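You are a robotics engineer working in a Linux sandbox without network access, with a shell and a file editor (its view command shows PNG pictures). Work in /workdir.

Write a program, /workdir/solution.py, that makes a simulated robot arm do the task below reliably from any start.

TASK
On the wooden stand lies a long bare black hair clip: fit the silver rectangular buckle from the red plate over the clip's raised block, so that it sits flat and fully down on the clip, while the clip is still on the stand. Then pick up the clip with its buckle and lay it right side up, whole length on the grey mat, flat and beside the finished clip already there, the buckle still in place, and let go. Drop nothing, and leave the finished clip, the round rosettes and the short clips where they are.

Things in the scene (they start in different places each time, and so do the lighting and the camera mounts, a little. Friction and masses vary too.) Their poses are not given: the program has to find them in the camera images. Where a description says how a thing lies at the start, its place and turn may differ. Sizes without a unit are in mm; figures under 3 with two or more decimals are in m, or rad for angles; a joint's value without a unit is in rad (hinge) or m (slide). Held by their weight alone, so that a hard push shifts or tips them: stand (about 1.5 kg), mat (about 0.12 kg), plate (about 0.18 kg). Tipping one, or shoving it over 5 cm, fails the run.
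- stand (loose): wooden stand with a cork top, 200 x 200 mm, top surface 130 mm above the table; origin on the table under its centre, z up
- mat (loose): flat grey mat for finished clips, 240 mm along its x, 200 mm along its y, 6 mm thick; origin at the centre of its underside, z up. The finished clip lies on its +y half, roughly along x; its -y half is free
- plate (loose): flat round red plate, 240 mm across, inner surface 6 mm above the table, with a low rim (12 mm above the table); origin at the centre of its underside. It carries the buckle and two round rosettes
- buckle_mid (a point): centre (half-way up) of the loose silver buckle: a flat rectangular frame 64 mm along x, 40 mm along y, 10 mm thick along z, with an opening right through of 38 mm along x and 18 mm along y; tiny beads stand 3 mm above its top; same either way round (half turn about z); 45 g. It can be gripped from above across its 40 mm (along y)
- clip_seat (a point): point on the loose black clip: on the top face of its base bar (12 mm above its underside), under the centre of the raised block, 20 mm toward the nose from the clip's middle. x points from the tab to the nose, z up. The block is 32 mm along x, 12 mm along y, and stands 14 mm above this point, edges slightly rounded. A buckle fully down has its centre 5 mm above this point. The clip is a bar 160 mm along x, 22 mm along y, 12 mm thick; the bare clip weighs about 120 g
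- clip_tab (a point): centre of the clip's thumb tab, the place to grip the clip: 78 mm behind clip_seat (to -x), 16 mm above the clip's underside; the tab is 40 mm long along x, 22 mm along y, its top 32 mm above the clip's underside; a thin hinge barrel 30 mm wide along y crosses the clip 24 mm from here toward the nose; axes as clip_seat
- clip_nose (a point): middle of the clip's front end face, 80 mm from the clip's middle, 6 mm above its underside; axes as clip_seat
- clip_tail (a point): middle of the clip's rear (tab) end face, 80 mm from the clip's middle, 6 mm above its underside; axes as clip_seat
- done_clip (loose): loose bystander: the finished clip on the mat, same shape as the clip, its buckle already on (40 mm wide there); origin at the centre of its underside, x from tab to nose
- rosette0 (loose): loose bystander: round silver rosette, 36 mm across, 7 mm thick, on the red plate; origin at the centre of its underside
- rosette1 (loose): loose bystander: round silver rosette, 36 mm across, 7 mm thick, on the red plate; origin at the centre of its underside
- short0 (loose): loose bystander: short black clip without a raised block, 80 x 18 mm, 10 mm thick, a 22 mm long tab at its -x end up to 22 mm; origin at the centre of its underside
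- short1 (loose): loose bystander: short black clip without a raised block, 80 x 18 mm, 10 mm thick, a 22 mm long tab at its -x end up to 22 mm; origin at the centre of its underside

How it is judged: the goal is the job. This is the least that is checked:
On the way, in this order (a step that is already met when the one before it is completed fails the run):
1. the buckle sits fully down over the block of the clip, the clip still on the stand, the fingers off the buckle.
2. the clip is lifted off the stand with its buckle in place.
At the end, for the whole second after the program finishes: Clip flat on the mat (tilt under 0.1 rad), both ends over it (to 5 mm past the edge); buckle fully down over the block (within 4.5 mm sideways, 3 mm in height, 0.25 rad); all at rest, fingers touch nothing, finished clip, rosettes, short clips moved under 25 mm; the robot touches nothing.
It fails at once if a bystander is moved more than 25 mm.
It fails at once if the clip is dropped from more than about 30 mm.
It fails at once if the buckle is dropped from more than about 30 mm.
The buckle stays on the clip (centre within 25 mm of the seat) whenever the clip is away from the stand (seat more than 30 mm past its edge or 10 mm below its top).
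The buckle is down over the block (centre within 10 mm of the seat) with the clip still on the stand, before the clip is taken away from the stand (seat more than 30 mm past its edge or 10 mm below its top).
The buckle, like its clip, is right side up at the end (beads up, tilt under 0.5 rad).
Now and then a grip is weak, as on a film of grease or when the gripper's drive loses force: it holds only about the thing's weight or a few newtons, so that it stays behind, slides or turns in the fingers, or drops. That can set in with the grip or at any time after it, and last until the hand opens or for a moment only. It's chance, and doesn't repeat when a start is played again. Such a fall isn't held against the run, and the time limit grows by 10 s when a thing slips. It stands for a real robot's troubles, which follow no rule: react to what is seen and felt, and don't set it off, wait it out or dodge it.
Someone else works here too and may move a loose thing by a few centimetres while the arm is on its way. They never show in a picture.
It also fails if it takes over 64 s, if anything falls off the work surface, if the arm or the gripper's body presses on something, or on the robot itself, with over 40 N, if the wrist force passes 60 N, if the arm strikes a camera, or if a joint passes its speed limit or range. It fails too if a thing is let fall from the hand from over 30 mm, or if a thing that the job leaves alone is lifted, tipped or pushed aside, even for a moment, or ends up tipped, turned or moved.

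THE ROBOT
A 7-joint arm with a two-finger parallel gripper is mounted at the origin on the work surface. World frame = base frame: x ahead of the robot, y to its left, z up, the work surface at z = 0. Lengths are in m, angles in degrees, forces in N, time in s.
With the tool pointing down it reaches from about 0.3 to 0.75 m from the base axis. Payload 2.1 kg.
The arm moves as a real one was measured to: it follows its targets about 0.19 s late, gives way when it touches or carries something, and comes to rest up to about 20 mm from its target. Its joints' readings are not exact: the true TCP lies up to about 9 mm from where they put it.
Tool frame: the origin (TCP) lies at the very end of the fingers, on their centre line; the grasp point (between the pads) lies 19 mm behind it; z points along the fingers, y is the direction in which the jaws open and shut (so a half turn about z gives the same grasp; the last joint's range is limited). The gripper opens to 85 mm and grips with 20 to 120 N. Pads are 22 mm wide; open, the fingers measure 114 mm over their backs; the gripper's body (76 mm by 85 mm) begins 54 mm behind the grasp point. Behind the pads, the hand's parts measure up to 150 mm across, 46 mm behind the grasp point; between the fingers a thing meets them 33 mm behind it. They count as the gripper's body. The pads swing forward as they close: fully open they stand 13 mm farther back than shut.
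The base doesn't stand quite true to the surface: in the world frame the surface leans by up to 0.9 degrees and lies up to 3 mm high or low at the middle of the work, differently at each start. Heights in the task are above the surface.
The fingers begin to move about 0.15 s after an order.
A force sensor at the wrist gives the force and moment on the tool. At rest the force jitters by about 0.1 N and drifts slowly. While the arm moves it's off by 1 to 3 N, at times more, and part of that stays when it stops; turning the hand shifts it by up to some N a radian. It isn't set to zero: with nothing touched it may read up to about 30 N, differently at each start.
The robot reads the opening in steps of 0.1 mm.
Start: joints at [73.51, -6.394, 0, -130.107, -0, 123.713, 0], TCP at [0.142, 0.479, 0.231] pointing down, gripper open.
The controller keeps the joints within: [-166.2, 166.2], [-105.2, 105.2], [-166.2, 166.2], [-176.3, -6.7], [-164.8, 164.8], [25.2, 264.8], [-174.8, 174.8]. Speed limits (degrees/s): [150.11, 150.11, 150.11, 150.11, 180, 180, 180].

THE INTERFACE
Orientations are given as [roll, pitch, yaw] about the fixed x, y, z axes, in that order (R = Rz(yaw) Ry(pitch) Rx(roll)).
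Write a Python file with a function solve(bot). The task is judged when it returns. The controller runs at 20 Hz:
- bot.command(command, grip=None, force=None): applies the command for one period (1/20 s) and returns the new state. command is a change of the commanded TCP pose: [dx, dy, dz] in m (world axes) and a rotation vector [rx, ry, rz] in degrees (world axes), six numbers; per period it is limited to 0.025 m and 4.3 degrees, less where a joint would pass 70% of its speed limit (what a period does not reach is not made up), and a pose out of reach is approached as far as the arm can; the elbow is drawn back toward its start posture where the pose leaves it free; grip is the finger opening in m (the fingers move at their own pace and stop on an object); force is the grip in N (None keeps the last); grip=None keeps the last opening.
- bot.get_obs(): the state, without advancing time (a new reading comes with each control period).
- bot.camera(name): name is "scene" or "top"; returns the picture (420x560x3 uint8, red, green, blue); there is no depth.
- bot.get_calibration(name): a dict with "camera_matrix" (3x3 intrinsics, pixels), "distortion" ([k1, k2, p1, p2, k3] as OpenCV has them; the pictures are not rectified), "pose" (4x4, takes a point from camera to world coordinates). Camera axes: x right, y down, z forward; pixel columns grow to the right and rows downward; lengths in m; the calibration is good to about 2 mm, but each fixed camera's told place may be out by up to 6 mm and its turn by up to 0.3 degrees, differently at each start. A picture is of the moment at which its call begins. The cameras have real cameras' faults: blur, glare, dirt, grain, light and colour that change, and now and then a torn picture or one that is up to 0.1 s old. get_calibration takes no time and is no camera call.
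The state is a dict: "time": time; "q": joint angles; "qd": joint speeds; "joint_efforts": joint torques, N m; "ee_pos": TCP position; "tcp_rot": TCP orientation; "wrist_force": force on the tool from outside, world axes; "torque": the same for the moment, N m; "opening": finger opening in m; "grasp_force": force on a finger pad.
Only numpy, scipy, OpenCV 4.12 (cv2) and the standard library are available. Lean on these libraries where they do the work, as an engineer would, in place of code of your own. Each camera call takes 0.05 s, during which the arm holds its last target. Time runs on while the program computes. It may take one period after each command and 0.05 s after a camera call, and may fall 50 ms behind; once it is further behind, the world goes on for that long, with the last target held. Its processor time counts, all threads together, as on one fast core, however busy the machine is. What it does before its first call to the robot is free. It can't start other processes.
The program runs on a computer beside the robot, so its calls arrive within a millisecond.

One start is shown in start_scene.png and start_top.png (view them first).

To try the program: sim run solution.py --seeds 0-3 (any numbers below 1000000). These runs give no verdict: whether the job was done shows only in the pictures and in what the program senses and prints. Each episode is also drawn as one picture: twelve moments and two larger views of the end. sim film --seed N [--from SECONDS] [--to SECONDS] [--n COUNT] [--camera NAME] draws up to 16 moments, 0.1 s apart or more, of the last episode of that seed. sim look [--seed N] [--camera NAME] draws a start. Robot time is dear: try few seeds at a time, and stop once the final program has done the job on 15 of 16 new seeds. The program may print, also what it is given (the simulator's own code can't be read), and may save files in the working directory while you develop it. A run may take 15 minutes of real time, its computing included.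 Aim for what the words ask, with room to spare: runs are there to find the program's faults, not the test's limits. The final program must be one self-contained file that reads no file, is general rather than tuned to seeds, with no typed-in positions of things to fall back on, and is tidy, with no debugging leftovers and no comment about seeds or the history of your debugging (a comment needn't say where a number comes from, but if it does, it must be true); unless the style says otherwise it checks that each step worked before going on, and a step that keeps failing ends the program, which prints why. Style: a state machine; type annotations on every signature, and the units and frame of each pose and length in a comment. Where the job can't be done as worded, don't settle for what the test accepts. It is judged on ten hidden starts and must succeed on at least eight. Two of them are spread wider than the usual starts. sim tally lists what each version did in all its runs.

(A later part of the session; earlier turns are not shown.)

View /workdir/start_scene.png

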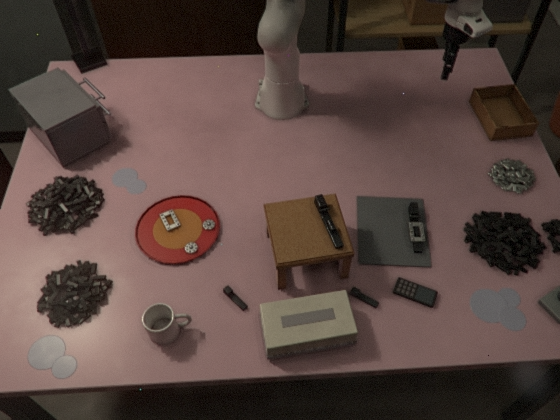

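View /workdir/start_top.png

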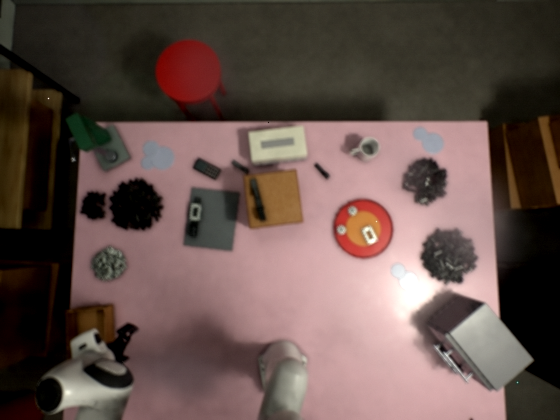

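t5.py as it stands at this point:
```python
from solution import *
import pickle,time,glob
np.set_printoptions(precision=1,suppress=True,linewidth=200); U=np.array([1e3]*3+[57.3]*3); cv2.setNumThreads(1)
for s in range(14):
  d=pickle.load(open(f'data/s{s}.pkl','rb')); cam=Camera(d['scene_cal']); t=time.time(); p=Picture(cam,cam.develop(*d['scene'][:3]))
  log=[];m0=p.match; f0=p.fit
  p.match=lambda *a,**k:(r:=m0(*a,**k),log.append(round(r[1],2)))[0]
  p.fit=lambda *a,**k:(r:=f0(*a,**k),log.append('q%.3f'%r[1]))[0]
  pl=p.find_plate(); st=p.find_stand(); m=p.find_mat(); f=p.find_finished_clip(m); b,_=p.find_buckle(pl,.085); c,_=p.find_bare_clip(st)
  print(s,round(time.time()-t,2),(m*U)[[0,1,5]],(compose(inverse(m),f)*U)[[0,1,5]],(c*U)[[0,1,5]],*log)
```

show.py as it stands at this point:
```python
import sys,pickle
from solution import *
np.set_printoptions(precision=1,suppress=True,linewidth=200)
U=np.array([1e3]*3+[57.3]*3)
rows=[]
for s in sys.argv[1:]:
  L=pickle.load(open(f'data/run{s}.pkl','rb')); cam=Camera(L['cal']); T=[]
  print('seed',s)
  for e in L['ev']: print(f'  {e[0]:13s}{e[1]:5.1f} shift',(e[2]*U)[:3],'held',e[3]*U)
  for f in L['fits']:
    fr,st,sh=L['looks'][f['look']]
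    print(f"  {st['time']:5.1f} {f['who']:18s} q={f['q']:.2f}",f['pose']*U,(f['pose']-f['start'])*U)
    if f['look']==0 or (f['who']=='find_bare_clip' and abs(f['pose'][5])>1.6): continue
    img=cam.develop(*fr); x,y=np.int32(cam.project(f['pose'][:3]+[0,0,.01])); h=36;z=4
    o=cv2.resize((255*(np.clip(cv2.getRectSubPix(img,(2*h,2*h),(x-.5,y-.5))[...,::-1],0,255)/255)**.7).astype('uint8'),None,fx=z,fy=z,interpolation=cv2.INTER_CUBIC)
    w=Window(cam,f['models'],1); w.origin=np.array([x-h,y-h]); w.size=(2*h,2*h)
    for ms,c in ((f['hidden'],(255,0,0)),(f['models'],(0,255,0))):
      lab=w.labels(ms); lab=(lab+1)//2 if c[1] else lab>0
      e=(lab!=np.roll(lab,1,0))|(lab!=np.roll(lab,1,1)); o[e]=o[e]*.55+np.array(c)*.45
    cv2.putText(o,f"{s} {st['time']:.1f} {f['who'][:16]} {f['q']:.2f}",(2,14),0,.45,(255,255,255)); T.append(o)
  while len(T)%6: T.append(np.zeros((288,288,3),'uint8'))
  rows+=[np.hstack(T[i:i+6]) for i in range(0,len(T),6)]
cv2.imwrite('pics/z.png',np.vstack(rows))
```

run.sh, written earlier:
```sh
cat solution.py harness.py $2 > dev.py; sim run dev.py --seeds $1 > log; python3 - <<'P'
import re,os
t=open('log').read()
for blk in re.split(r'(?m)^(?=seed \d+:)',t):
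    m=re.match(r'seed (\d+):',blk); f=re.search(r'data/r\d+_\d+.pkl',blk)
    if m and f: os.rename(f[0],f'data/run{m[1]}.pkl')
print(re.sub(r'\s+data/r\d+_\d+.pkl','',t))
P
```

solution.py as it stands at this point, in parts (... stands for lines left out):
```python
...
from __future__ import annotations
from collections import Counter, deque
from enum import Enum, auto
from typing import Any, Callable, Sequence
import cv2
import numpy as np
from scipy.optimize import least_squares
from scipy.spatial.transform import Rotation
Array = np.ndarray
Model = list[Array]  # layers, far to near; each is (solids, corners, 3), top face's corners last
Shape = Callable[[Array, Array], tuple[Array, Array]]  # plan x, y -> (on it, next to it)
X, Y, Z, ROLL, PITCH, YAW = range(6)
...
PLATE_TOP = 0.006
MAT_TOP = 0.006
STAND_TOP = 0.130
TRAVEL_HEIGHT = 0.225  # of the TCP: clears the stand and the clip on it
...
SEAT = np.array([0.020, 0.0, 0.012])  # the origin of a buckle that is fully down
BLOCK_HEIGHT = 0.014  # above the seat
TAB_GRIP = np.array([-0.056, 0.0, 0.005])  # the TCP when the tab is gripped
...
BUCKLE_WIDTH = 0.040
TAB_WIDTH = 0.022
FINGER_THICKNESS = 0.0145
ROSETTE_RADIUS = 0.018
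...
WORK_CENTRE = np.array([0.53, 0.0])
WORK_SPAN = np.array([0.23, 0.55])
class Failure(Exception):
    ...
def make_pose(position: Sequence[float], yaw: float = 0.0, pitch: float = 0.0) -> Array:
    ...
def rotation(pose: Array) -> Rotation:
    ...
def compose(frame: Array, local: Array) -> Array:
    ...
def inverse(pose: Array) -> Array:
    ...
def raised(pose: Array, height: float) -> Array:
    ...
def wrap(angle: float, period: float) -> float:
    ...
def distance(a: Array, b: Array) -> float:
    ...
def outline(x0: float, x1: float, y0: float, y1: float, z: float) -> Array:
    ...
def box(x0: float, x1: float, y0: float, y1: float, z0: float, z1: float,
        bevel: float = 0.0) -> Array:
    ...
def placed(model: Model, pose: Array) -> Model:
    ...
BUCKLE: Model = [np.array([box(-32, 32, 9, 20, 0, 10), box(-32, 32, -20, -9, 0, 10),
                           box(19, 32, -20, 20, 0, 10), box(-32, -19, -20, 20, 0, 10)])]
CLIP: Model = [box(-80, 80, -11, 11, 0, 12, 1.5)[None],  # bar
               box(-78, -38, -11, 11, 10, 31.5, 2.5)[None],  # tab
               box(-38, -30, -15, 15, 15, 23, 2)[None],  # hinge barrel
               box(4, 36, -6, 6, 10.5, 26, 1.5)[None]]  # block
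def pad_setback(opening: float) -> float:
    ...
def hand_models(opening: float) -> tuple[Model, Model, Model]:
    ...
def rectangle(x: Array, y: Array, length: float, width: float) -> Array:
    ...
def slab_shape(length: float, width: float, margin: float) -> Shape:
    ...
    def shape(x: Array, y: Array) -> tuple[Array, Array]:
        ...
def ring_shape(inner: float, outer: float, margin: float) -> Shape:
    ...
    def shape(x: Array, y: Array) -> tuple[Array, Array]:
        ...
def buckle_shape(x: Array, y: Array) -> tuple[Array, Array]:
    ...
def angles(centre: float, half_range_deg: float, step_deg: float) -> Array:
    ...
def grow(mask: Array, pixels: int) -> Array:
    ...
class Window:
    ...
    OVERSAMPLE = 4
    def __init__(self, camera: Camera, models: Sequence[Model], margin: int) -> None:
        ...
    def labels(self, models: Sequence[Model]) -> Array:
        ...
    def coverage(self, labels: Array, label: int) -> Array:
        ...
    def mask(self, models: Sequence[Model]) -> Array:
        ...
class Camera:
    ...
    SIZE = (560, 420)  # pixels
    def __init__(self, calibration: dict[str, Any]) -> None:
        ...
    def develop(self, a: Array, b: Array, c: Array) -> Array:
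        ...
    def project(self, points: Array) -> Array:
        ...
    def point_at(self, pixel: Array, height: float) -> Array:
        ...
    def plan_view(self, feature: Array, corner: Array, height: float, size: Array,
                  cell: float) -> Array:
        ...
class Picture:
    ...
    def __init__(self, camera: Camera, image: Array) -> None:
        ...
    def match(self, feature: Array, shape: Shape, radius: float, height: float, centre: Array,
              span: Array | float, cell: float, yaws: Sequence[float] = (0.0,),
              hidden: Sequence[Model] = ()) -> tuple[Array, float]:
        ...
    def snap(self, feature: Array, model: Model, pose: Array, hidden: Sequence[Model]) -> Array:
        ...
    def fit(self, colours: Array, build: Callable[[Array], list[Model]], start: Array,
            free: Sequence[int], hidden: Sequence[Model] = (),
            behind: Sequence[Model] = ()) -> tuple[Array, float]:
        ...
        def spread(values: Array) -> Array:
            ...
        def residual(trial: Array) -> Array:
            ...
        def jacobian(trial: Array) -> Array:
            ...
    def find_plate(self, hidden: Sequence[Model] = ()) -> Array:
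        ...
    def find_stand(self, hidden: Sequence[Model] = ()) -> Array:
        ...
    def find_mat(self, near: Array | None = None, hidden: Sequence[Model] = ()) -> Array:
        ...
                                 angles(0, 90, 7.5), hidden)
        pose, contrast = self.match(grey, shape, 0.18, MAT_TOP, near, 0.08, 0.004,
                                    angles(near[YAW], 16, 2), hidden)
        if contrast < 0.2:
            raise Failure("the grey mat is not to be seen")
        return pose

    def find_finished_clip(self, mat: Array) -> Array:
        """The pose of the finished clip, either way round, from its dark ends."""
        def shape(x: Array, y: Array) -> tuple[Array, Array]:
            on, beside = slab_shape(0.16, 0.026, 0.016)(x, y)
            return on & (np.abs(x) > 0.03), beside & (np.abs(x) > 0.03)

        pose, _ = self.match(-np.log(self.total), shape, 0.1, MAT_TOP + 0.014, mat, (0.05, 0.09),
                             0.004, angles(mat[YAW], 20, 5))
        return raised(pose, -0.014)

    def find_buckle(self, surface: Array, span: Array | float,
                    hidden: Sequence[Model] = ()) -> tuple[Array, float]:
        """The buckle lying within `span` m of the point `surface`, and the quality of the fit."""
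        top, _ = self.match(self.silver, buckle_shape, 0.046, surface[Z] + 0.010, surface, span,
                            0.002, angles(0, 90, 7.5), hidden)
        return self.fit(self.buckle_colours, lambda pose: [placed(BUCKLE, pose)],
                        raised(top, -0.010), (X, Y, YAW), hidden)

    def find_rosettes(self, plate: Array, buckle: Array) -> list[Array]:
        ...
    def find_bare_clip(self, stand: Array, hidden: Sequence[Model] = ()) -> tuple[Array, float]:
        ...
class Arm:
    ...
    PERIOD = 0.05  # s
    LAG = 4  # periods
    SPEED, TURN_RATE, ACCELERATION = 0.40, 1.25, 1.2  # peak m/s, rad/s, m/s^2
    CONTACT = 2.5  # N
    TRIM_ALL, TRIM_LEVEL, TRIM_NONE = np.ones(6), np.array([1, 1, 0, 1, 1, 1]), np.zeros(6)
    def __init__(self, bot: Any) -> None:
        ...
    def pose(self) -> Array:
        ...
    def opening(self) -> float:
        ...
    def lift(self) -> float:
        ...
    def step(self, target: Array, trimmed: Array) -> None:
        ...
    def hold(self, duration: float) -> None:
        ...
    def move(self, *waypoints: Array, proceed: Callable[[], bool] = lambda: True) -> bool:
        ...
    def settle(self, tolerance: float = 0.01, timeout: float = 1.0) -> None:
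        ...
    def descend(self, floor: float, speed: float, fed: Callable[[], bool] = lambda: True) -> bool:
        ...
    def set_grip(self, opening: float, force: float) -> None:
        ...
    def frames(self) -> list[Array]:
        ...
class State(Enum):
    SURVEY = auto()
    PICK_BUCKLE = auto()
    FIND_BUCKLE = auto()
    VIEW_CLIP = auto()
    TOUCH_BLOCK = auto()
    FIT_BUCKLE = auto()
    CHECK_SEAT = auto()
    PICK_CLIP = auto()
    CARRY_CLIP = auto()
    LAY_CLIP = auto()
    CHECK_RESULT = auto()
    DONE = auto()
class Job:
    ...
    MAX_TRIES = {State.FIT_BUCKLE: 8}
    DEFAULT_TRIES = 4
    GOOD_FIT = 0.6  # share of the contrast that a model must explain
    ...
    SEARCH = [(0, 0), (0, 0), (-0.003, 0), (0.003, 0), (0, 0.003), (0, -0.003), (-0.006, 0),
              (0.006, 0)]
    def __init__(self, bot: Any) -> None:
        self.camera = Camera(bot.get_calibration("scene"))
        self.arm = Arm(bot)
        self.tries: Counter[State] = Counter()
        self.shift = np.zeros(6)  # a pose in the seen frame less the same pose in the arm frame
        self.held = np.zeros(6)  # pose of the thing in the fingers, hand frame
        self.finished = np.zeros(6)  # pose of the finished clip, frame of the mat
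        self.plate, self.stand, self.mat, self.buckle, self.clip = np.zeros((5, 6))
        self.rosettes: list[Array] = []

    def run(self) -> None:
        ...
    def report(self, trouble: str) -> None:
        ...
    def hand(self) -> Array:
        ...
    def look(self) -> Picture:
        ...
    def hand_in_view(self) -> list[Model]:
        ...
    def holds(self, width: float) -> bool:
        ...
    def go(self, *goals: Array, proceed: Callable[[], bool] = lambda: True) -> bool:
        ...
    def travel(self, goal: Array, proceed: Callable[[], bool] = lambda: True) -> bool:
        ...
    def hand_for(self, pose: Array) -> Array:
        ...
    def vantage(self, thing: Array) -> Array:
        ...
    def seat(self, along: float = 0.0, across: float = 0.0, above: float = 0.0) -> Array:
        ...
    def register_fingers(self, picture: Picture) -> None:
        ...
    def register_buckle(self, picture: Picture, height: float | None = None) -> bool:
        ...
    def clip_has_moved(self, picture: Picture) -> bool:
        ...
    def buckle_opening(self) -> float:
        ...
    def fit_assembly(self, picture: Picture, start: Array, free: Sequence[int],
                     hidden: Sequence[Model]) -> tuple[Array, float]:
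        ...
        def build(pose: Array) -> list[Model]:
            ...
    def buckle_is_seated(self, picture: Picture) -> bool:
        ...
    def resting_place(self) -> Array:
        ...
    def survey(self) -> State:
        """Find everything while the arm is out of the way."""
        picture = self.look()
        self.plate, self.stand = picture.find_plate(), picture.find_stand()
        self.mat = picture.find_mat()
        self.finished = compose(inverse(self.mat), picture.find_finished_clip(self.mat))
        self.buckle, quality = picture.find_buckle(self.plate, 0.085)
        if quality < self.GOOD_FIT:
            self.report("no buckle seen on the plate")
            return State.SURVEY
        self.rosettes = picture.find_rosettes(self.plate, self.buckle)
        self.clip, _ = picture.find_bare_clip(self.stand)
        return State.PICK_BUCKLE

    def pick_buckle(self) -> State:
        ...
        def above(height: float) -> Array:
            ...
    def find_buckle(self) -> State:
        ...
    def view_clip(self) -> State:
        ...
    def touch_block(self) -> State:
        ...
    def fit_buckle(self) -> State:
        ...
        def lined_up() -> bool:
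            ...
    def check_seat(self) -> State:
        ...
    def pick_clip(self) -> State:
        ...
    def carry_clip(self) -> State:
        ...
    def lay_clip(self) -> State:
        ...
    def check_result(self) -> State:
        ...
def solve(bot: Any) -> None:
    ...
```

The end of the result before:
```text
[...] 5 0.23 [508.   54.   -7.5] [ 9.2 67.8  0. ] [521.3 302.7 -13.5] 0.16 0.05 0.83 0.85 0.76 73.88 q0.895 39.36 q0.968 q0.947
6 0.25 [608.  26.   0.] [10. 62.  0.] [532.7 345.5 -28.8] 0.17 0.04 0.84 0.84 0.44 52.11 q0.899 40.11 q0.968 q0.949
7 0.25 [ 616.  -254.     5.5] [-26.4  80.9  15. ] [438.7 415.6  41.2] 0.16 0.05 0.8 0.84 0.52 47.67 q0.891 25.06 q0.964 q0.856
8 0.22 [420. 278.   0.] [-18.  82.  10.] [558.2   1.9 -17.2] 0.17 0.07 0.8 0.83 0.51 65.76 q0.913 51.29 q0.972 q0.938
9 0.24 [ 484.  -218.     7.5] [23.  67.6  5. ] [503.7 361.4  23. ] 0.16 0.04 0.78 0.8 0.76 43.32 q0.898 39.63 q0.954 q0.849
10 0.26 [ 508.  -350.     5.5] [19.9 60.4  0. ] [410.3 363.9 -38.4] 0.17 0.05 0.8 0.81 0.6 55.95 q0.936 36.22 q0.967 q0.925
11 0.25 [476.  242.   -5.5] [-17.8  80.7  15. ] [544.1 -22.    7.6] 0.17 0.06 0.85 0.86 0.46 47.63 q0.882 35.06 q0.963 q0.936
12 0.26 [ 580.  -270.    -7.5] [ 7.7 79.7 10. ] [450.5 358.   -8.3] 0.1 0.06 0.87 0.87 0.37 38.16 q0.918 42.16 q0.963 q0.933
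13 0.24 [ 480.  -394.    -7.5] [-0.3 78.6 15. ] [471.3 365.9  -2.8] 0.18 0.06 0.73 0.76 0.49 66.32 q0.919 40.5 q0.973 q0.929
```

```bash
cd /workdir; python3 - <<'E'
s=open('solution.py').read()
a=s.index('    def find_finished_clip'); b=s.index('    def find_buckle(self, surface')
s=s[:a]+'''    def find_finished_buckle(self, mat: Array) -> Array:
        """The centre of the top of the finished clip's buckle."""
        top, _ = self.match(self.silver, buckle_shape, 0.046, MAT_TOP + SEAT[Z] + 0.010, mat,
                            (0.07, 0.09), 0.003, angles(mat[YAW], 24, 8))
        return make_pose(top)

'''+s[b:]
s=s.replace('find_finished_clip','find_finished_buckle').replace("# pose of the finished clip, frame of the mat","# pose of the finished clip's buckle, frame of the mat")
open('solution.py','w').write(s)
E
sed -i 's/find_finished_clip/find_finished_buckle/' t5.py; OMP_NUM_THREADS=1 python3 t5.py | cut -c1-120; bash run.sh 0-1; python3 show.py 0 1
```

View /workdir/pics/z.png

```text
0 0.16 [576. 354.  -2.] [14.8 63.6  2. ] [ 455.9 -265.8  -25.3] 0.15 0.05 0.91 0.9 22.39 62.45 q0.923 26.38 q0.933 q0.68
1 0.15 [ 456. -382.    4.] [12.2 59.3 -4. ] [447.1 321.2  24.7] 0.17 0.05 0.7 0.74 31.06 53.56 q0.912 26.72 q0.957 q0.86
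2 0.14 [ 452.  -358.    -5.5] [22.5 68.5  5.5] [ 542.6 -106.6   36.3] 0.14 0.06 0.69 0.7 32.08 64.88 q0.922 40.75 q0.886
3 0.14 [592.  334.   -5.5] [29.4 60.1  5.5] [ 402.4 -348.4  -17.9] 0.17 0.06 0.83 0.89 36.39 50.29 q0.905 34.6 q0.926 q0
4 0.16 [ 496.  -294.    -5.5] [26.4 59.8  5.5] [482.8  16.6  35.8] 0.16 0.06 0.75 0.77 27.21 37.89 q0.911 35.08 q0.940 q
5 0.13 [508.   54.   -7.5] [14.6 65.5  7.5] [521.3 302.7 -13.5] 0.16 0.05 0.83 0.85 29.89 73.88 q0.895 39.36 q0.968 q0.9
6 0.15 [608.  26.   0.] [17. 60.  0.] [532.7 345.5 -28.8] 0.17 0.04 0.84 0.84 39.23 52.11 q0.899 40.11 q0.968 q0.949
7 0.23 [ 616.  -254.     5.5] [13.7 59.  -5.5] [438.7 415.6  41.2] 0.16 0.05 0.8 0.84 24.14 47.67 q0.891 25.06 q0.964 q0
8 0.2 [420. 278.   0.] [17. 57.  0.] [558.2   1.9 -17.2] 0.17 0.07 0.8 0.83 61.9 65.76 q0.913 51.29 q0.972 q0.938
9 0.21 [ 484.  -218.     7.5] [28.4 62.8 -7.5] [503.7 361.4  23. ] 0.16 0.04 0.78 0.8 29.15 43.32 q0.898 39.63 q0.954 q0
10 0.21 [ 508.  -350.     5.5] [28.6 57.5 -5.5] [410.3 363.9 -38.4] 0.17 0.05 0.8 0.81 28.37 55.95 q0.936 36.22 q0.967 q
11 0.21 [476.  242.   -5.5] [14.2 61.6  5.5] [544.1 -22.    7.6] 0.17 0.06 0.85 0.86 35.92 47.63 q0.882 35.06 q0.963 q0.
12 0.21 [ 580.  -270.    -7.5] [27.3 61.1  7.5] [450.5 358.   -8.3] 0.1 0.06 0.87 0.87 72.88 38.16 q0.918 42.16 q0.963 q
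13 0.18 [ 480.  -394.    -7.5] [26.9 64.1  7.5] [471.3 365.9  -2.8] 0.18 0.06 0.73 0.76 62.26 66.32 q0.919 40.5 q0.973 q
seed 0: ran (40.51 s, 0.51 s of it while the program computed)
  peaks (forces smoothed over 0.04 s; joint_speed as a share of its limit): {'wrist_N': 8.56, 'joint_speed': 0.4}
  printed:
    17.8 s: the buckle caught on the block
    17.9 s: the buckle has turned in the fingers
    Done: the clip lies on the mat with its buckle on.
    survey@0.0 pick_buckle@0.1 view_clip@8.1 touch_block@10.7 fit_buckle@14.6 fit_buckle@17.9 check_seat@22.9 pick_clip@24.9 carry_clip@28.3 lay_clip@32.2 check_result@37.1
seed 1: ran (36.87 s, 0.62 s of it while the program computed)
  peaks (forces smoothed over 0.04 s; joint_speed as a share of its limit): {'wrist_N': 5.49, 'joint_speed': 0.23}
  printed:
    Done: the clip lies on the mat with its buckle on.
    survey@0.0 pick_buckle@0.1 view_clip@7.8 touch_block@10.5 fit_buckle@14.6 check_seat@19.5 pick_clip@21.4 carry_clip@25.3 lay_clip@28.6 check_result@33.5
seed 0 drawn, picture: /workdir/pics/film_17_0.png
seed 1 drawn, picture: /workdir/pics/film_17_1.png
2 run

seed 0
  survey         0.0 shift [0. 0. 0.] held [0. 0. 0. 0. 0. 0.]
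  pick_buckle    0.1 shift [0. 0. 0.] held [0. 0. 0. 0. 0. 0.]
  view_clip      8.1 shift [-16.4   4.3  -3. ] held [-5.2  0.   0.3  0.   0.   0. ]
  touch_block   10.7 shift [-16.4   4.3  -3. ] held [-5.2  0.   0.3  0.   0.   0. ]
  fit_buckle    14.6 shift [-22.   10.3  -5.5] held [-5.2  0.   0.3  0.   0.   0. ]
  fit_buckle    17.9 shift [-24.2   9.3  -5.5] held [-5.2  0.   0.3  0.  12.3  0. ]
  check_seat    22.9 shift [-24.2   9.3  -5.5] held [-5.2  0.   0.3  0.  12.3  0. ]
  pick_clip     24.9 shift [-24.2   9.3  -5.5] held [-5.2  0.   0.3  0.  12.3  0. ]
  carry_clip    28.3 shift [-24.2   9.3  -5.5] held [55.3  0.  -5.2  0.  -0.   0. ]
  lay_clip      32.2 shift [-24.2   9.3  -5.5] held [55.3  0.  -5.2  0.  -0.   0. ]
  check_result  37.1 shift [-24.2   9.3  -5.5] held [55.3  0.  -5.2  0.  -0.   0. ]
    0.1 find_buckle        q=0.91 [423.1 -47.1   6.    0.    0.   24.8] [-0.9 -1.1  0.   0.   0.   2.3]
    0.1 find_bare_clip     q=0.96 [447.  321.3 130.    0.    0.   24.7] [-9.   1.3  0.   0.   0.  -0.3]
    0.1 find_bare_clip     q=0.87 [446.8 320.6 130.    0.    0.  203.5] [-9.2  0.6  0.   0.   0.  -1.5]
    4.4 register_fingers   q=0.86 [411.6 -41.4  53.7   0.   -0.1  24.9] [ 0.3 -0.9  0.   0.   0.   0. ]
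    4.4 find_buckle        q=0.91 [423.2 -47.2   6.    0.    0.   24.5] [ 0.1 -0.   0.   0.   0.   2. ]
    7.5 register_fingers   q=0.63 [422.3 -48.6  -1.1  -0.1  -0.2  24.5] [ 1.9 -1.4  0.   0.   0.   0. ]
   10.7 find_bare_clip     q=0.96 [447.  321.1 130.    0.    0.   24.8] [-9.   1.1  0.   0.   0.  -0.2]
   10.7 find_bare_clip     q=0.87 [446.3 320.6 130.    0.    0.  203.8] [-9.7  0.6  0.   0.   0.  -1.2]
   12.6 register_buckle    q=0.70 [463.4 346.9 181.3  -0.4   5.2  24.9] [ 0.9 -1.2  0.   0.   5.3  0. ]
   12.6 clip_has_moved     q=0.93 [446.8 322.1 130.    0.    0.   24.8] [-0.2  1.   0.   0.   0.   0. ]
   14.6 register_buckle    q=0.86 [456.6 340.8 156.   -0.    6.6  24.8] [ 0.3 -2.5  0.   0.   6.9  0. ]
   17.9 register_buckle    q=0.82 [463.4 329.  157.6   0.   12.3  24.9] [-2.3 -1.   0.   0.  12.3  0. ]
   17.9 clip_has_moved     q=0.96 [447.4 321.1 130.    0.    0.   24.8] [ 0.4 -0.   0.   0.   0.   0. ]
   24.9 buckle_is_seated   q=0.91 [470.9 330.1 142.    0.    0.   26.5] [5.8 0.6 0.  0.  0.  1.7]
   28.3 fit_assembly       q=0.90 [450.9 320.6 162.7   0.1   0.4  25. ] [ 6.  -0.   0.   0.   0.3  0. ]
   34.2 fit_assembly       q=0.77 [ 470.6 -429.5   37.7    0.     1.7    4.6] [ 9.5 -5.7  0.   0.   2.   0. ]
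   39.0 fit_assembly       q=0.50 [ 453.4 -423.5    6.     0.     0.    10.7] [-5.4 -1.6  0.   0.   0.   6.7]
seed 1
  survey         0.0 shift [0. 0. 0.] held [0. 0. 0. 0. 0. 0.]
  pick_buckle    0.1 shift [0. 0. 0.] held [0. 0. 0. 0. 0. 0.]
  view_clip      7.8 shift [ 3.8  5.4 -1.6] held [-8.   0.   0.4  0.   0.   0. ]
  touch_block   10.5 shift [ 3.8  5.4 -1.6] held [-8.   0.   0.4  0.   0.   0. ]
  fit_buckle    14.6 shift [ 8.1  8.4 -2.4] held [-8.   0.   0.4  0.   0.   0. ]
  check_seat    19.5 shift [ 8.1  8.4 -2.4] held [-8.   0.   0.4  0.   0.   0. ]
  pick_clip     21.4 shift [ 8.1  8.4 -2.4] held [-8.   0.   0.4  0.   0.   0. ]
  carry_clip    25.3 shift [ 8.1  8.4 -2.4] held [55.2  0.  -3.4  0.  -0.1  0. ]
  lay_clip      28.6 shift [ 8.1  8.4 -2.4] held [55.2  0.  -3.4  0.  -0.1  0. ]
  check_result  33.5 shift [ 8.1  8.4 -2.4] held [55.2  0.  -3.4  0.  -0.1  0. ]
    0.1 find_buckle        q=0.92 [577.1  99.1   6.    0.    0.    4.4] [ 1.1 -0.9  0.   0.   0.  -3.1]
    0.1 find_bare_clip     q=0.93 [ 455.8 -265.9  130.     0.     0.   -25.3] [-9.2 -0.9  0.   0.   0.  -0.3]
    0.1 find_bare_clip     q=0.69 [ 463.5 -264.1  130.     0.     0.   157.3] [-1.5  0.9  0.   0.   0.   2.3]
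    4.3 register_fingers   q=0.80 [582.1 107.2  54.1   0.6  -0.4   4.3] [-2.   1.1  0.   0.   0.   0. ]
    4.3 find_buckle        q=0.90 [577.2  98.8   6.    0.    0.    6.1] [ 0.1 -0.3  0.   0.   0.  -1.4]
    7.4 register_fingers   q=0.84 [579.8  97.8   1.4  -0.   -0.    6. ] [ 1.9 -0.7  0.   0.   0.   0. ]
   10.5 find_bare_clip     q=0.93 [ 455.8 -265.8  130.     0.     0.   -25.3] [-6.2 -3.8  0.   0.   0.  -0.3]
   10.5 find_bare_clip     q=0.69 [ 462.5 -262.9  130.     0.     0.   156.6] [ 0.5 -0.9  0.   0.   0.   1.6]
   12.6 register_buckle    q=0.66 [ 481.4 -261.3  180.5    0.1    6.1  -25.3] [-1.9  0.7  0.   0.   6.1  0. ]
   12.6 clip_has_moved     q=0.89 [ 455.8 -265.8  130.     0.     0.   -25.3] [0. 0. 0. 0. 0. 0.]
   14.6 register_buckle    q=0.79 [ 486.3 -263.8  156.     0.1    5.5  -25.3] [2.7 2.3 0.  0.  5.7 0. ]
   21.4 buckle_is_seated   q=0.83 [ 476.7 -275.9  142.     0.     0.   -24. ] [ 2.8 -1.5  0.   0.   0.   1.3]
   25.3 fit_assembly       q=0.81 [ 458.  -268.7  167.7   -0.1    0.5  -25.2] [ 2.9 -2.7  0.   0.   0.6  0. ]
   30.6 fit_assembly       q=0.71 [576.5 309.   37.3  -0.5   0.4  -1.9] [-3.3 -5.7  0.   0.   0.8  0. ]
   35.4 fit_assembly       q=0.80 [573.9 310.7   6.    0.    0.   -2.4] [-0.7 -3.3  0.   0.   0.  -0.4]
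```

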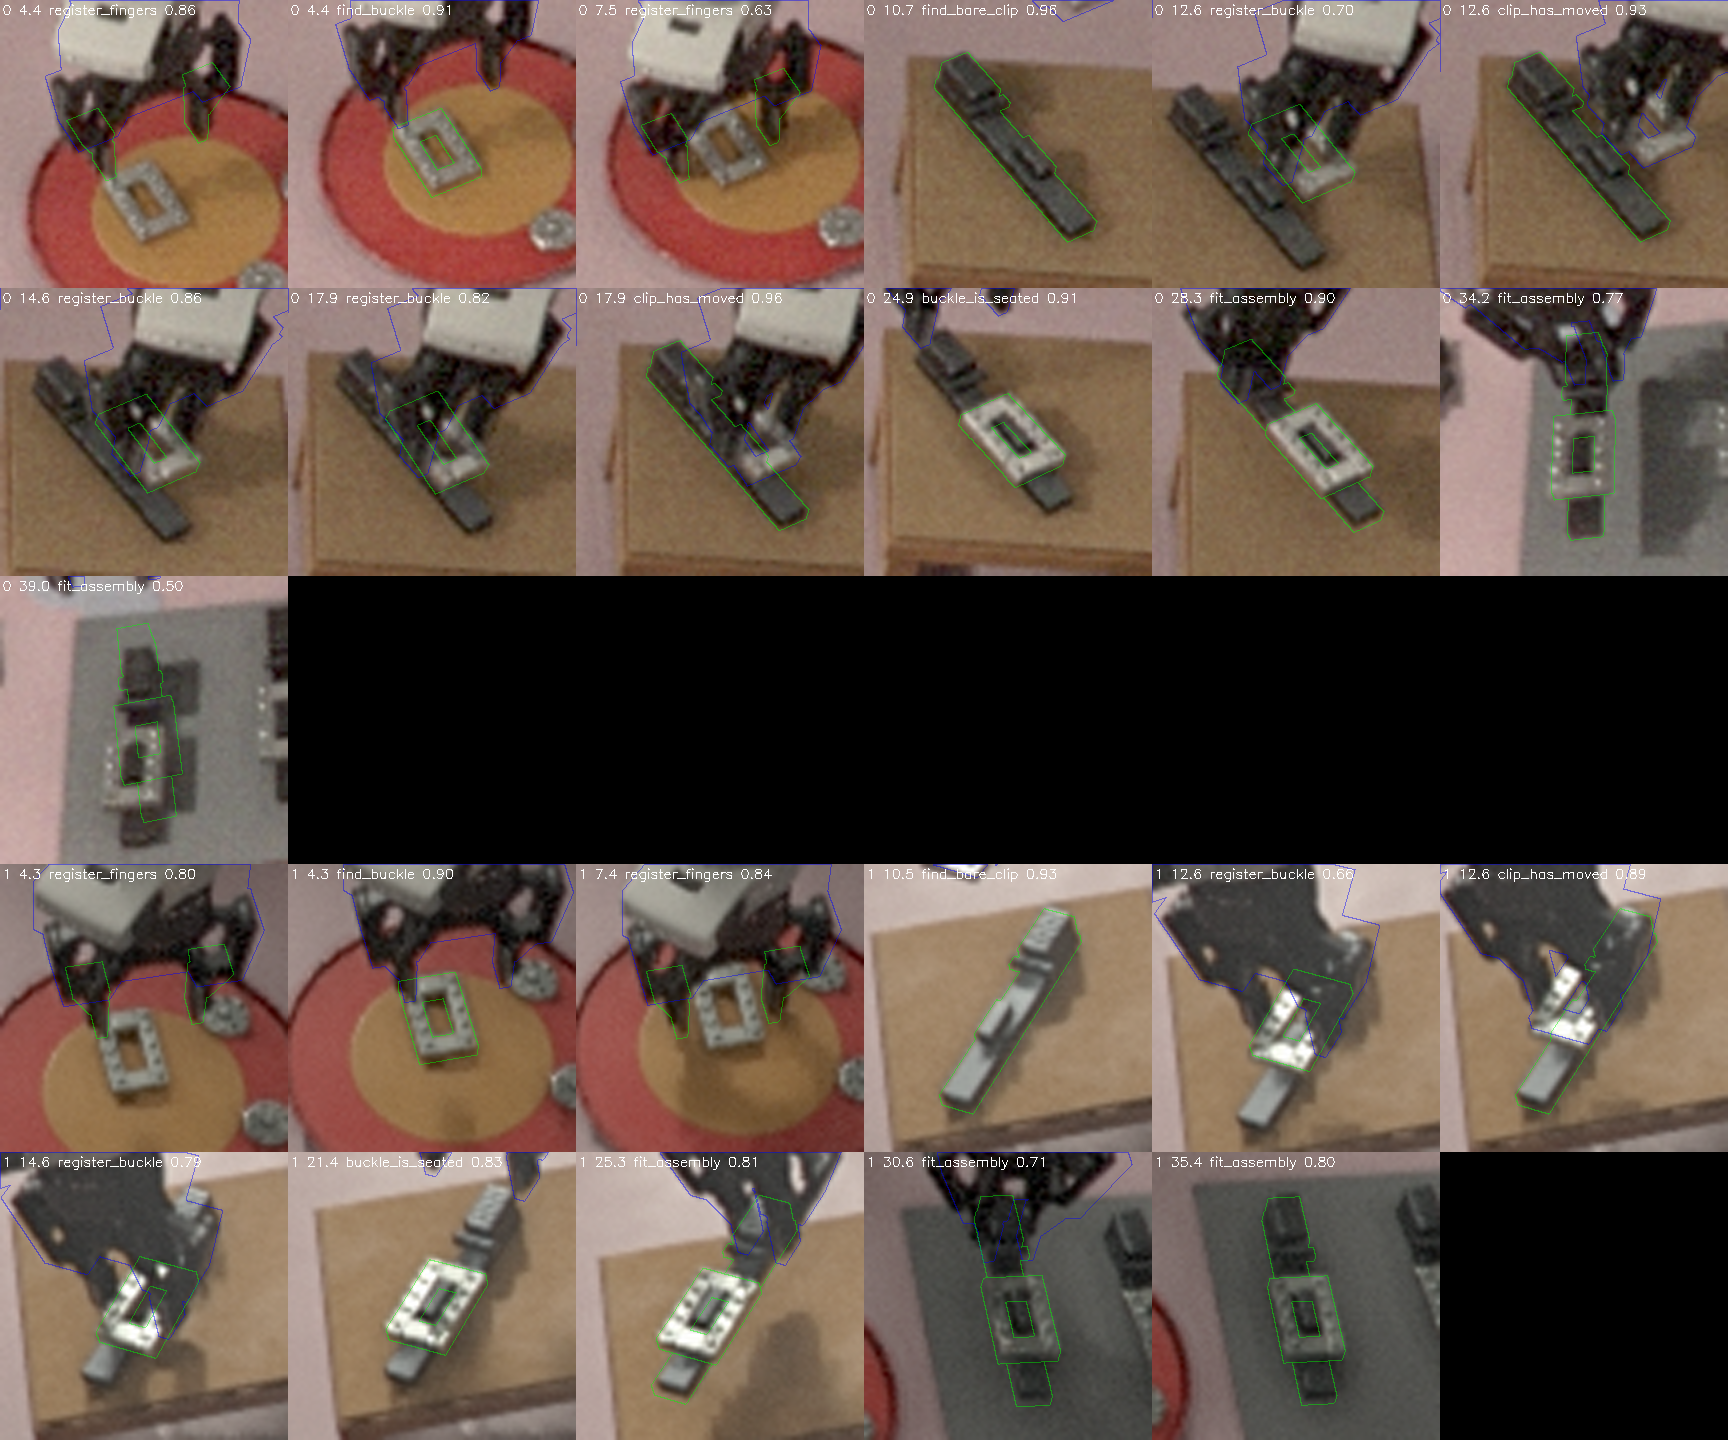

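```bash
cd /workdir; cat > tr.py <<'E'
import sys,pickle,numpy as np
np.set_printoptions(precision=1,suppress=True,linewidth=200)
L=pickle.load(open(f'data/run{sys.argv[1]}.pkl','rb')); k=int(sys.argv[2]); r=list(map(float,sys.argv[3:]))
for i,(t,p,tr,o) in enumerate(L['steps']):
  if i%k==0 and any(a<=o['time']<=b for a,b in zip(r[::2],r[1::2])): print(f"{o['time']:.2f}",t[:3]*1e3,(p-t)[:3]*1e3,np.degrees(p-t)[3:],'trim',tr[:3]*1e3,'F',o['wrist_force'],np.round(o['torque'][:2]*100),round(o['opening']*1e3,1),round(o['grasp_force']))
E
python3 tr.py 1 3 4.3 8 13.5 19.6 32 33.7
```

View /workdir/pics/film_17_0.png

```text
4.47 [576.8  98.   49.2] [3.7 2.9 5.4] [ 0.6 -0.4 -0.3] trim [0.7 0.8 6.8] F [ 0.4 -6.1 -2.9] [-0.  3.] 58.2 0
4.62 [575.8  94.5  33.5] [ 3.9  6.  20.2] [ 0.5 -0.3 -1. ] trim [-0.8 -0.1  6.3] F [ 1.1 -6.  -2.3] [2. 0.] 58.2 0
4.78 [575.3  92.7  26. ] [ 0.8  4.6 20.9] [ 0.5 -0.1 -0.8] trim [-1.3 -1.1  5.4] F [ 0.7 -6.1 -2.1] [2. 3.] 58.2 0
4.92 [575.3  92.7  26. ] [-2.1  0.   9.5] [ 0.2  0.2 -0.3] trim [-1.  -2.1  3.9] F [ 0.2 -6.3 -3.6] [0. 5.] 58.2 0
5.08 [575.3  92.7  26. ] [-2.8 -2.1  3.2] [-0.   0.3 -0.1] trim [ 0.2 -1.7  2.5] F [ 0.4 -6.1 -3.1] [-1.  2.] 58.2 0
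5.22 [575.3  92.7  26. ] [-2.5 -1.5  2.2] [-0.1  0.2  0.2] trim [ 1.5 -0.7  1.3] F [ 0.7 -5.8 -2.6] [2. 4.] 58.2 0
5.38 [575.3  92.7  24.4] [-1.8 -0.2  3.8] [-0.   0.   0.5] trim [ 2.6 -0.2  0.9] F [ 0.5 -6.1 -2.9] [2. 4.] 58.2 0
5.53 [575.3  92.7  22. ] [-1.3  0.3  5.4] [ 0.1 -0.1  0.6] trim [ 3.4 -0.2  0.9] F [ 0.7 -6.1 -2.4] [2. 3.] 58.2 0
5.67 [575.3  92.7  19.6] [-1.3 -0.1  5.6] [ 0.1 -0.1  0.6] trim [ 4.  -0.3  0.9] F [ 0.6 -5.9 -2.7] [1. 3.] 58.2 0
5.83 [575.3  92.7  17.2] [-1.6 -0.7  5.2] [ 0.1 -0.   0.6] trim [ 4.7 -0.2  0.9] F [ 0.5 -6.3 -2.8] [0. 2.] 58.2 0
5.97 [575.3  92.7  14.8] [-2.  -1.   4.9] [0.1 0.  0.7] trim [5.5 0.2 0.9] F [ 0.1 -6.1 -2.8] [1. 3.] 58.2 0
6.12 [575.3  92.7  12.4] [-2. -1.  5.] [0.1 0.  0.6] trim [6.5 0.7 0.9] F [ 0.6 -6.  -2.9] [2. 3.] 58.2 0
6.28 [575.3  92.7  10. ] [-1.2 -0.5  5.3] [0.  0.  0.4] trim [7.3 1.1 0.9] F [ 0.4 -6.  -2.6] [2. 3.] 58.2 0
6.42 [575.3  92.7   7.6] [-0.4  0.1  5.4] [-0.   0.   0.2] trim [7.8 1.2 0.9] F [ 0.8 -5.8 -2.6] [1. 3.] 58.2 0
6.58 [575.3  92.7   5.2] [0.3 0.3 5.3] [-0. -0.  0.] trim [7.9 1.1 0.9] F [ 0.5 -5.8 -2.6] [1. 3.] 58.2 0
6.72 [575.3  92.7   2.8] [0.6 0.2 5.1] [-0.  -0.  -0.1] trim [7.7 1.  0.9] F [ 0.6 -6.3 -2.5] [2. 4.] 58.2 0
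6.88 [575.3  92.7   0.4] [ 0.5 -0.1  5.1] [-0.   0.  -0.1] trim [7.4 0.9 0.9] F [ 0.8 -5.9 -2.8] [2. 2.] 58.2 0
7.03 [575.3  92.7  -2. ] [ 0.3 -0.2  5.1] [-0.   0.  -0.1] trim [7.2 1.  0.9] F [ 0.4 -6.2 -1.1] [-4.  6.] 58.2 1
7.17 [575.3  92.7  -3.6] [ 0.6 -0.3  6.6] [-0.  -0.  -0.1] trim [7.  1.1 0.9] F [-0.7 -6.4  0.8] [-13.  40.] 58.2 2
7.47 [575.3  92.7   9.6] [ 0.6 -0.2 -6.6] [-0.  -0.  -0.1] trim [7.  1.1 0.9] F [-1.4 -6.5  2.5] [-20.  58.] 58.2 3
7.62 [575.3  92.7   9.6] [ 2.3  0.1 -5.6] [-0.1 -0.2 -0.1] trim [7.  1.1 0.9] F [ 0.4 -6.1 -3. ] [2. 5.] 58.2 0
7.78 [575.3  92.7   9.6] [ 5.5 -0.2 -3.1] [-0.1 -0.5 -0. ] trim [7.  1.1 0.9] F [-0.1 -6.4 -0.9] [-5. 26.] 38.4 54
7.92 [575.3  92.7  15.2] [ 6.2  0.1 -7.9] [-0.  -0.6 -0. ] trim [6.1 1.1 1.7] F [ 0.5 -6.3 -3.1] [-1.  5.] 38.4 53
13.54 [ 484.  -275.5  162.2] [-1.3  1.8  8.4] [ 0.3 -0.1 -0.2] trim [ 1.6 -0.4  5. ] F [ 0.5 -5.9 -3.1] [2. 1.] 38.4 53
13.69 [ 484.  -275.5  160. ] [-0.8  1.7  8. ] [ 0.3 -0.1 -0.2] trim [ 2.2 -1.2  5. ] F [ 0.6 -5.9 -3.4] [4. 0.] 38.4 53
13.84 [ 484.  -275.5  157.7] [-0.4  1.5  7.6] [ 0.3 -0.  -0.2] trim [ 2.5 -2.   5. ] F [ 0.6 -5.9 -3.7] [3. 2.] 38.4 53
13.99 [ 484.  -275.5  155.5] [0.  1.2 7.3] [ 0.3 -0.  -0.2] trim [ 2.6 -2.7  5. ] F [ 0.7 -6.  -3.2] [ 4. -0.] 38.4 53
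14.14 [ 484.  -275.5  153.2] [0.4 0.9 7.4] [ 0.3 -0.  -0.2] trim [ 2.6 -3.3  5. ] F [ 0.4 -5.9 -3.2] [2. 1.] 38.4 53
14.29 [ 484.  -275.5  151. ] [0.8 0.6 7.5] [ 0.3 -0.  -0.2] trim [ 2.3 -3.7  5. ] F [ 0.4 -5.7 -3. ] [3. 0.] 38.4 53
14.44 [ 484.  -275.5  150.2] [1.3 0.1 7.8] [ 0.2 -0.1 -0.1] trim [ 2.1 -3.8  5. ] F [ 0.1 -5.7 -2. ] [8. 7.] 38.4 53
14.80 [ 484.  -275.5  162.3] [ 1.3 -0.  -4.4] [ 0.1 -0.1 -0. ] trim [ 1.7 -3.7  5. ] F [ 0.2 -5.5 -1.7] [10.  7.] 38.4 53
14.95 [ 481.9 -277.6  169.9] [  4.1   1.3 -11.1] [ 0.  -0.2  0.1] trim [ 1.  -3.7  5.1] F [ 0.2 -6.  -3.8] [4. 1.] 38.4 53
15.10 [ 473.9 -285.3  169.9] [12.8  6.  -6.6] [-0.1 -0.7 -0. ] trim [-0.2 -3.   6.6] F [ 0.5 -6.  -3.1] [11. -0.] 38.4 53
15.25 [ 473.  -286.2  169.9] [10.3 -0.5 -2.1] [-0.2 -1.  -0.5] trim [-1.6 -2.4  8. ] F [ 0.4 -6.  -3.4] [4. 3.] 38.4 53
15.40 [ 473.  -286.2  169.9] [ 6.  -5.   0.4] [-0.2 -0.9 -0.7] trim [-3.1 -1.3  8.6] F [ 0.5 -6.3 -3.1] [3. 5.] 38.4 53
15.55 [ 473.  -286.2  169.9] [ 4.4 -4.5  1.2] [-0.2 -0.6 -0.5] trim [-4.5  0.2  8.2] F [ 0.3 -6.1 -3.3] [5. 2.] 38.4 53
15.70 [ 473.  -286.2  167.7] [ 4.  -2.2  3.2] [-0.1 -0.3 -0.2] trim [-5.9  1.6  8.2] F [ 0.3 -6.2 -3.6] [4. 1.] 38.4 53
15.85 [ 473.  -286.2  165.4] [ 3.5 -0.7  4.8] [-0.  -0.1  0. ] trim [-7.4  2.4  8.2] F [ 0.4 -5.9 -3.2] [4. 1.] 38.4 53
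16.00 [ 473.  -286.2  163.2] [1.9 0.1 5.3] [0.  0.1 0.1] trim [-8.8  2.6  8.2] F [ 0.5 -6.4 -3.2] [ 2. -2.] 38.4 53
16.15 [ 473.  -286.2  160.9] [-0.4  0.7  5.5] [0.  0.4 0.1] trim [-9.3  2.5  8.2] F [ 0.5 -6.  -3.3] [ 2. -1.] 38.4 53
16.30 [ 473.  -286.2  158.7] [-2.5  1.3  5.9] [0.1 0.6 0. ] trim [-8.7  2.   8.2] F [ 0.5 -5.7 -3.3] [ 3. -1.] 38.4 53
16.45 [ 473.  -286.2  158.7] [-3.7  1.9  4.6] [0.1 0.8 0. ] trim [-7.4  1.3  8.2] F [ 0.5 -6.  -3.4] [ 3. -1.] 38.4 53
16.60 [ 473.  -286.2  158.7] [-3.8  2.1  4.4] [0.1 0.8 0. ] trim [-5.9  0.4  8.2] F [ 0.4 -6.  -3.3] [ 2. -1.] 38.4 53
16.75 [ 473.  -286.2  158.7] [-3.7  2.2  4.4] [0.2 0.8 0. ] trim [-4.5 -0.7  8.2] F [ 0.3 -5.9 -3.1] [ 3. -1.] 38.4 53
16.90 [ 473.  -286.2  158.7] [-3.   1.8  4.7] [0.1 0.6 0.1] trim [-3.1 -1.7  8.2] F [ 0.6 -6.  -3.4] [ 2. -3.] 38.4 53
17.05 [ 473.  -286.2  158.7] [-1.8  0.8  5.1] [0.1 0.3 0.1] trim [-1.8 -2.4  8.2] F [ 0.5 -6.  -3.2] [ 4. -1.] 38.4 53
17.20 [ 473.  -286.2  158.7] [-0.8  0.2  5.5] [0.  0.1 0.1] trim [-1.1 -2.7  8.2] F [ 0.5 -5.8 -3.4] [ 3. -1.] 38.4 53
17.35 [ 473.  -286.2  156.4] [-0.1 -0.1  7.9] [ 0.  -0.1  0.1] trim [-0.8 -2.7  8.2] F [ 0.5 -5.9 -3.6] [4. 2.] 38.4 53
17.50 [ 473.  -286.2  154.2] [ 0.2 -0.2 10. ] [ 0.  -0.2  0.2] trim [-0.9 -2.7  8.2] F [ 0.6 -5.9 -3.4] [ 3. -0.] 38.4 53
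17.65 [ 473.  -286.2  151.9] [-0.3  0.1 11.2] [ 0.  -0.2  0.2] trim [-0.9 -2.6  8.2] F [ 0.3 -6.1 -3.4] [3. 1.] 38.4 53
17.80 [ 473.  -286.2  149.7] [-0.8  0.4 11.7] [ 0.  -0.1  0.2] trim [-0.7 -2.7  8.2] F [ 0.3 -5.7 -3.2] [ 4. -1.] 38.4 53
17.95 [ 473.  -286.2  147.4] [-0.9  0.4 11.7] [ 0.  -0.1  0.2] trim [-0.3 -3.   8.2] F [ 0.4 -5.9 -3.4] [4. 0.] 38.4 53
18.10 [ 473.  -286.2  145.2] [-0.7  0.2 11.5] [0.  0.  0.2] trim [ 0.1 -3.1  8.2] F [ 0.5 -5.9 -3.2] [7. 7.] 38.4 53
18.25 [ 473.  -286.2  142.9] [-0.7  0.2 11.3] [0.  0.1 0.2] trim [ 0.4 -3.2  8.2] F [ 0.3 -5.9 -2.9] [ 9. 12.] 38.4 53
18.40 [ 473.  -286.2  140.7] [-0.8  0.2 11.2] [0.  0.2 0.2] trim [ 0.8 -3.3  8.2] F [ 0.2 -5.8 -3.1] [11. 14.] 38.4 53
18.55 [ 473.  -286.2  138.4] [-0.5 -0.  11.2] [0.  0.1 0.2] trim [ 1.1 -3.4  8.2] F [-0.2 -5.7 -2.9] [11. 13.] 38.4 53
18.70 [ 473.  -286.2  136.2] [-0.2 -0.1 11.2] [0.  0.  0.2] trim [ 1.3 -3.4  8.2] F [ 0.1 -5.8 -3. ] [12. 15.] 38.4 53
18.85 [ 473.  -286.2  133.9] [-0.  -0.2 11.2] [ 0.  -0.   0.2] trim [ 1.3 -3.3  8.2] F [ 0.2 -5.6 -2.9] [10. 15.] 38.4 53
19.00 [ 473.  -286.2  132.4] [ 0.3 -0.4 11.5] [-0.  -0.1  0.2] trim [ 1.3 -3.2  8.2] F [-0.8 -5.4 -0.7] [20. 33.] 38.4 53
19.15 [ 473.  -286.2  144. ] [ 0.4 -0.4 -0. ] [-0.  -0.1  0.2] trim [ 1.3 -3.2  8.2] F [-0.7 -5.6 -1. ] [17. 30.] 38.4 53
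19.30 [ 473.  -286.2  144. ] [ 0.5 -0.4  0.3] [-0.  -0.1  0.2] trim [ 1.3 -3.2  8.2] F [ 0.5 -6.2 -2.8] [5. 2.] 44.3 0
19.45 [ 473.  -286.2  144. ] [ 0.9 -0.4  1.1] [ 0.  -0.2  0.2] trim [ 1.3 -3.2  8.2] F [ 0.6 -6.4 -2.7] [4. 3.] 58.0 0
19.60 [ 473.  -286.2  149.2] [ 1.1 -0.4 -3.6] [ 0.  -0.3  0.2] trim [ 1.  -3.1  7.8] F [ 0.5 -6.1 -2.7] [5. 0.] 58.0 0
32.02 [511.3 307.6  11.5] [-2.6 -1.9 10.2] [ 0.  0. -0.] trim [ 6.   5.9 10.3] F [ 0.5 -6.  -4.8] [ 3. 12.] 20.5 98
32.17 [511.3 307.6   9.1] [-1.7 -1.4 10.5] [0.  0.  0.1] trim [ 7.1  6.7 10.3] F [ 0.4 -6.2 -4.5] [-0. 11.] 20.5 98
32.32 [511.3 307.6   6.7] [-0.7 -0.4 10.6] [0.  0.  0.1] trim [ 7.8  7.2 10.3] F [ 0.3 -6.2 -4.6] [ 4. 10.] 20.5 98
32.47 [511.3 307.6   4.3] [ 0.2  0.4 10.6] [ 0.  -0.   0.1] trim [ 7.9  7.3 10.3] F [ 0.5 -6.  -4.5] [ 5. 10.] 20.5 98
32.62 [511.3 307.6   1.9] [ 0.6  0.7 10.3] [0. 0. 0.] trim [ 7.7  7.  10.3] F [ 0.3 -6.  -4.7] [ 7. 12.] 20.5 98
32.77 [511.3 307.6  -0.5] [ 1.3  0.9 11.1] [ 0.1 -0.1  0. ] trim [ 7.4  6.7 10.3] F [-0.2 -6.1 -2.6] [-1. -1.] 20.5 98
32.92 [511.3 307.6  -2.9] [ 1.7  1.1 13.3] [ 0.1 -0.2 -0. ] trim [ 6.7  6.2 10.3] F [ 0.  -6.3 -1.7] [-3.  8.] 20.5 99
33.07 [511.3 307.6  -2.9] [ 1.7  1.1 13.2] [ 0.1 -0.2 -0. ] trim [ 6.7  6.2 10.3] F [-0.5 -6.4 -0.2] [-14.  19.] 20.5 99
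33.22 [511.3 307.6  10.3] [2.3 1.5 0.4] [ 0.2 -0.3 -0. ] trim [ 6.7  6.2 10.3] F [ 0.2 -6.2 -4.4] [ 0. 16.] 20.5 99
33.37 [511.3 307.6  10.3] [5.1 3.  2.6] [ 0.4 -0.5 -0. ] trim [ 6.7  6.2 10.3] F [ 0.5 -6.2 -2.6] [4. 1.] 41.3 0
33.52 [511.3 307.6  11.7] [6.8 4.  2.5] [ 0.5 -0.7 -0. ] trim [6.2 5.7 9.8] F [ 0.4 -6.  -2.7] [1. 1.] 45.0 0
33.67 [511.3 307.6  30.2] [  7.    4.2 -15.5] [ 0.5 -0.7 -0. ] trim [4.8 4.3 8.3] F [ 0.3 -6.  -3.3] [-0.  5.] 45.0 0
```

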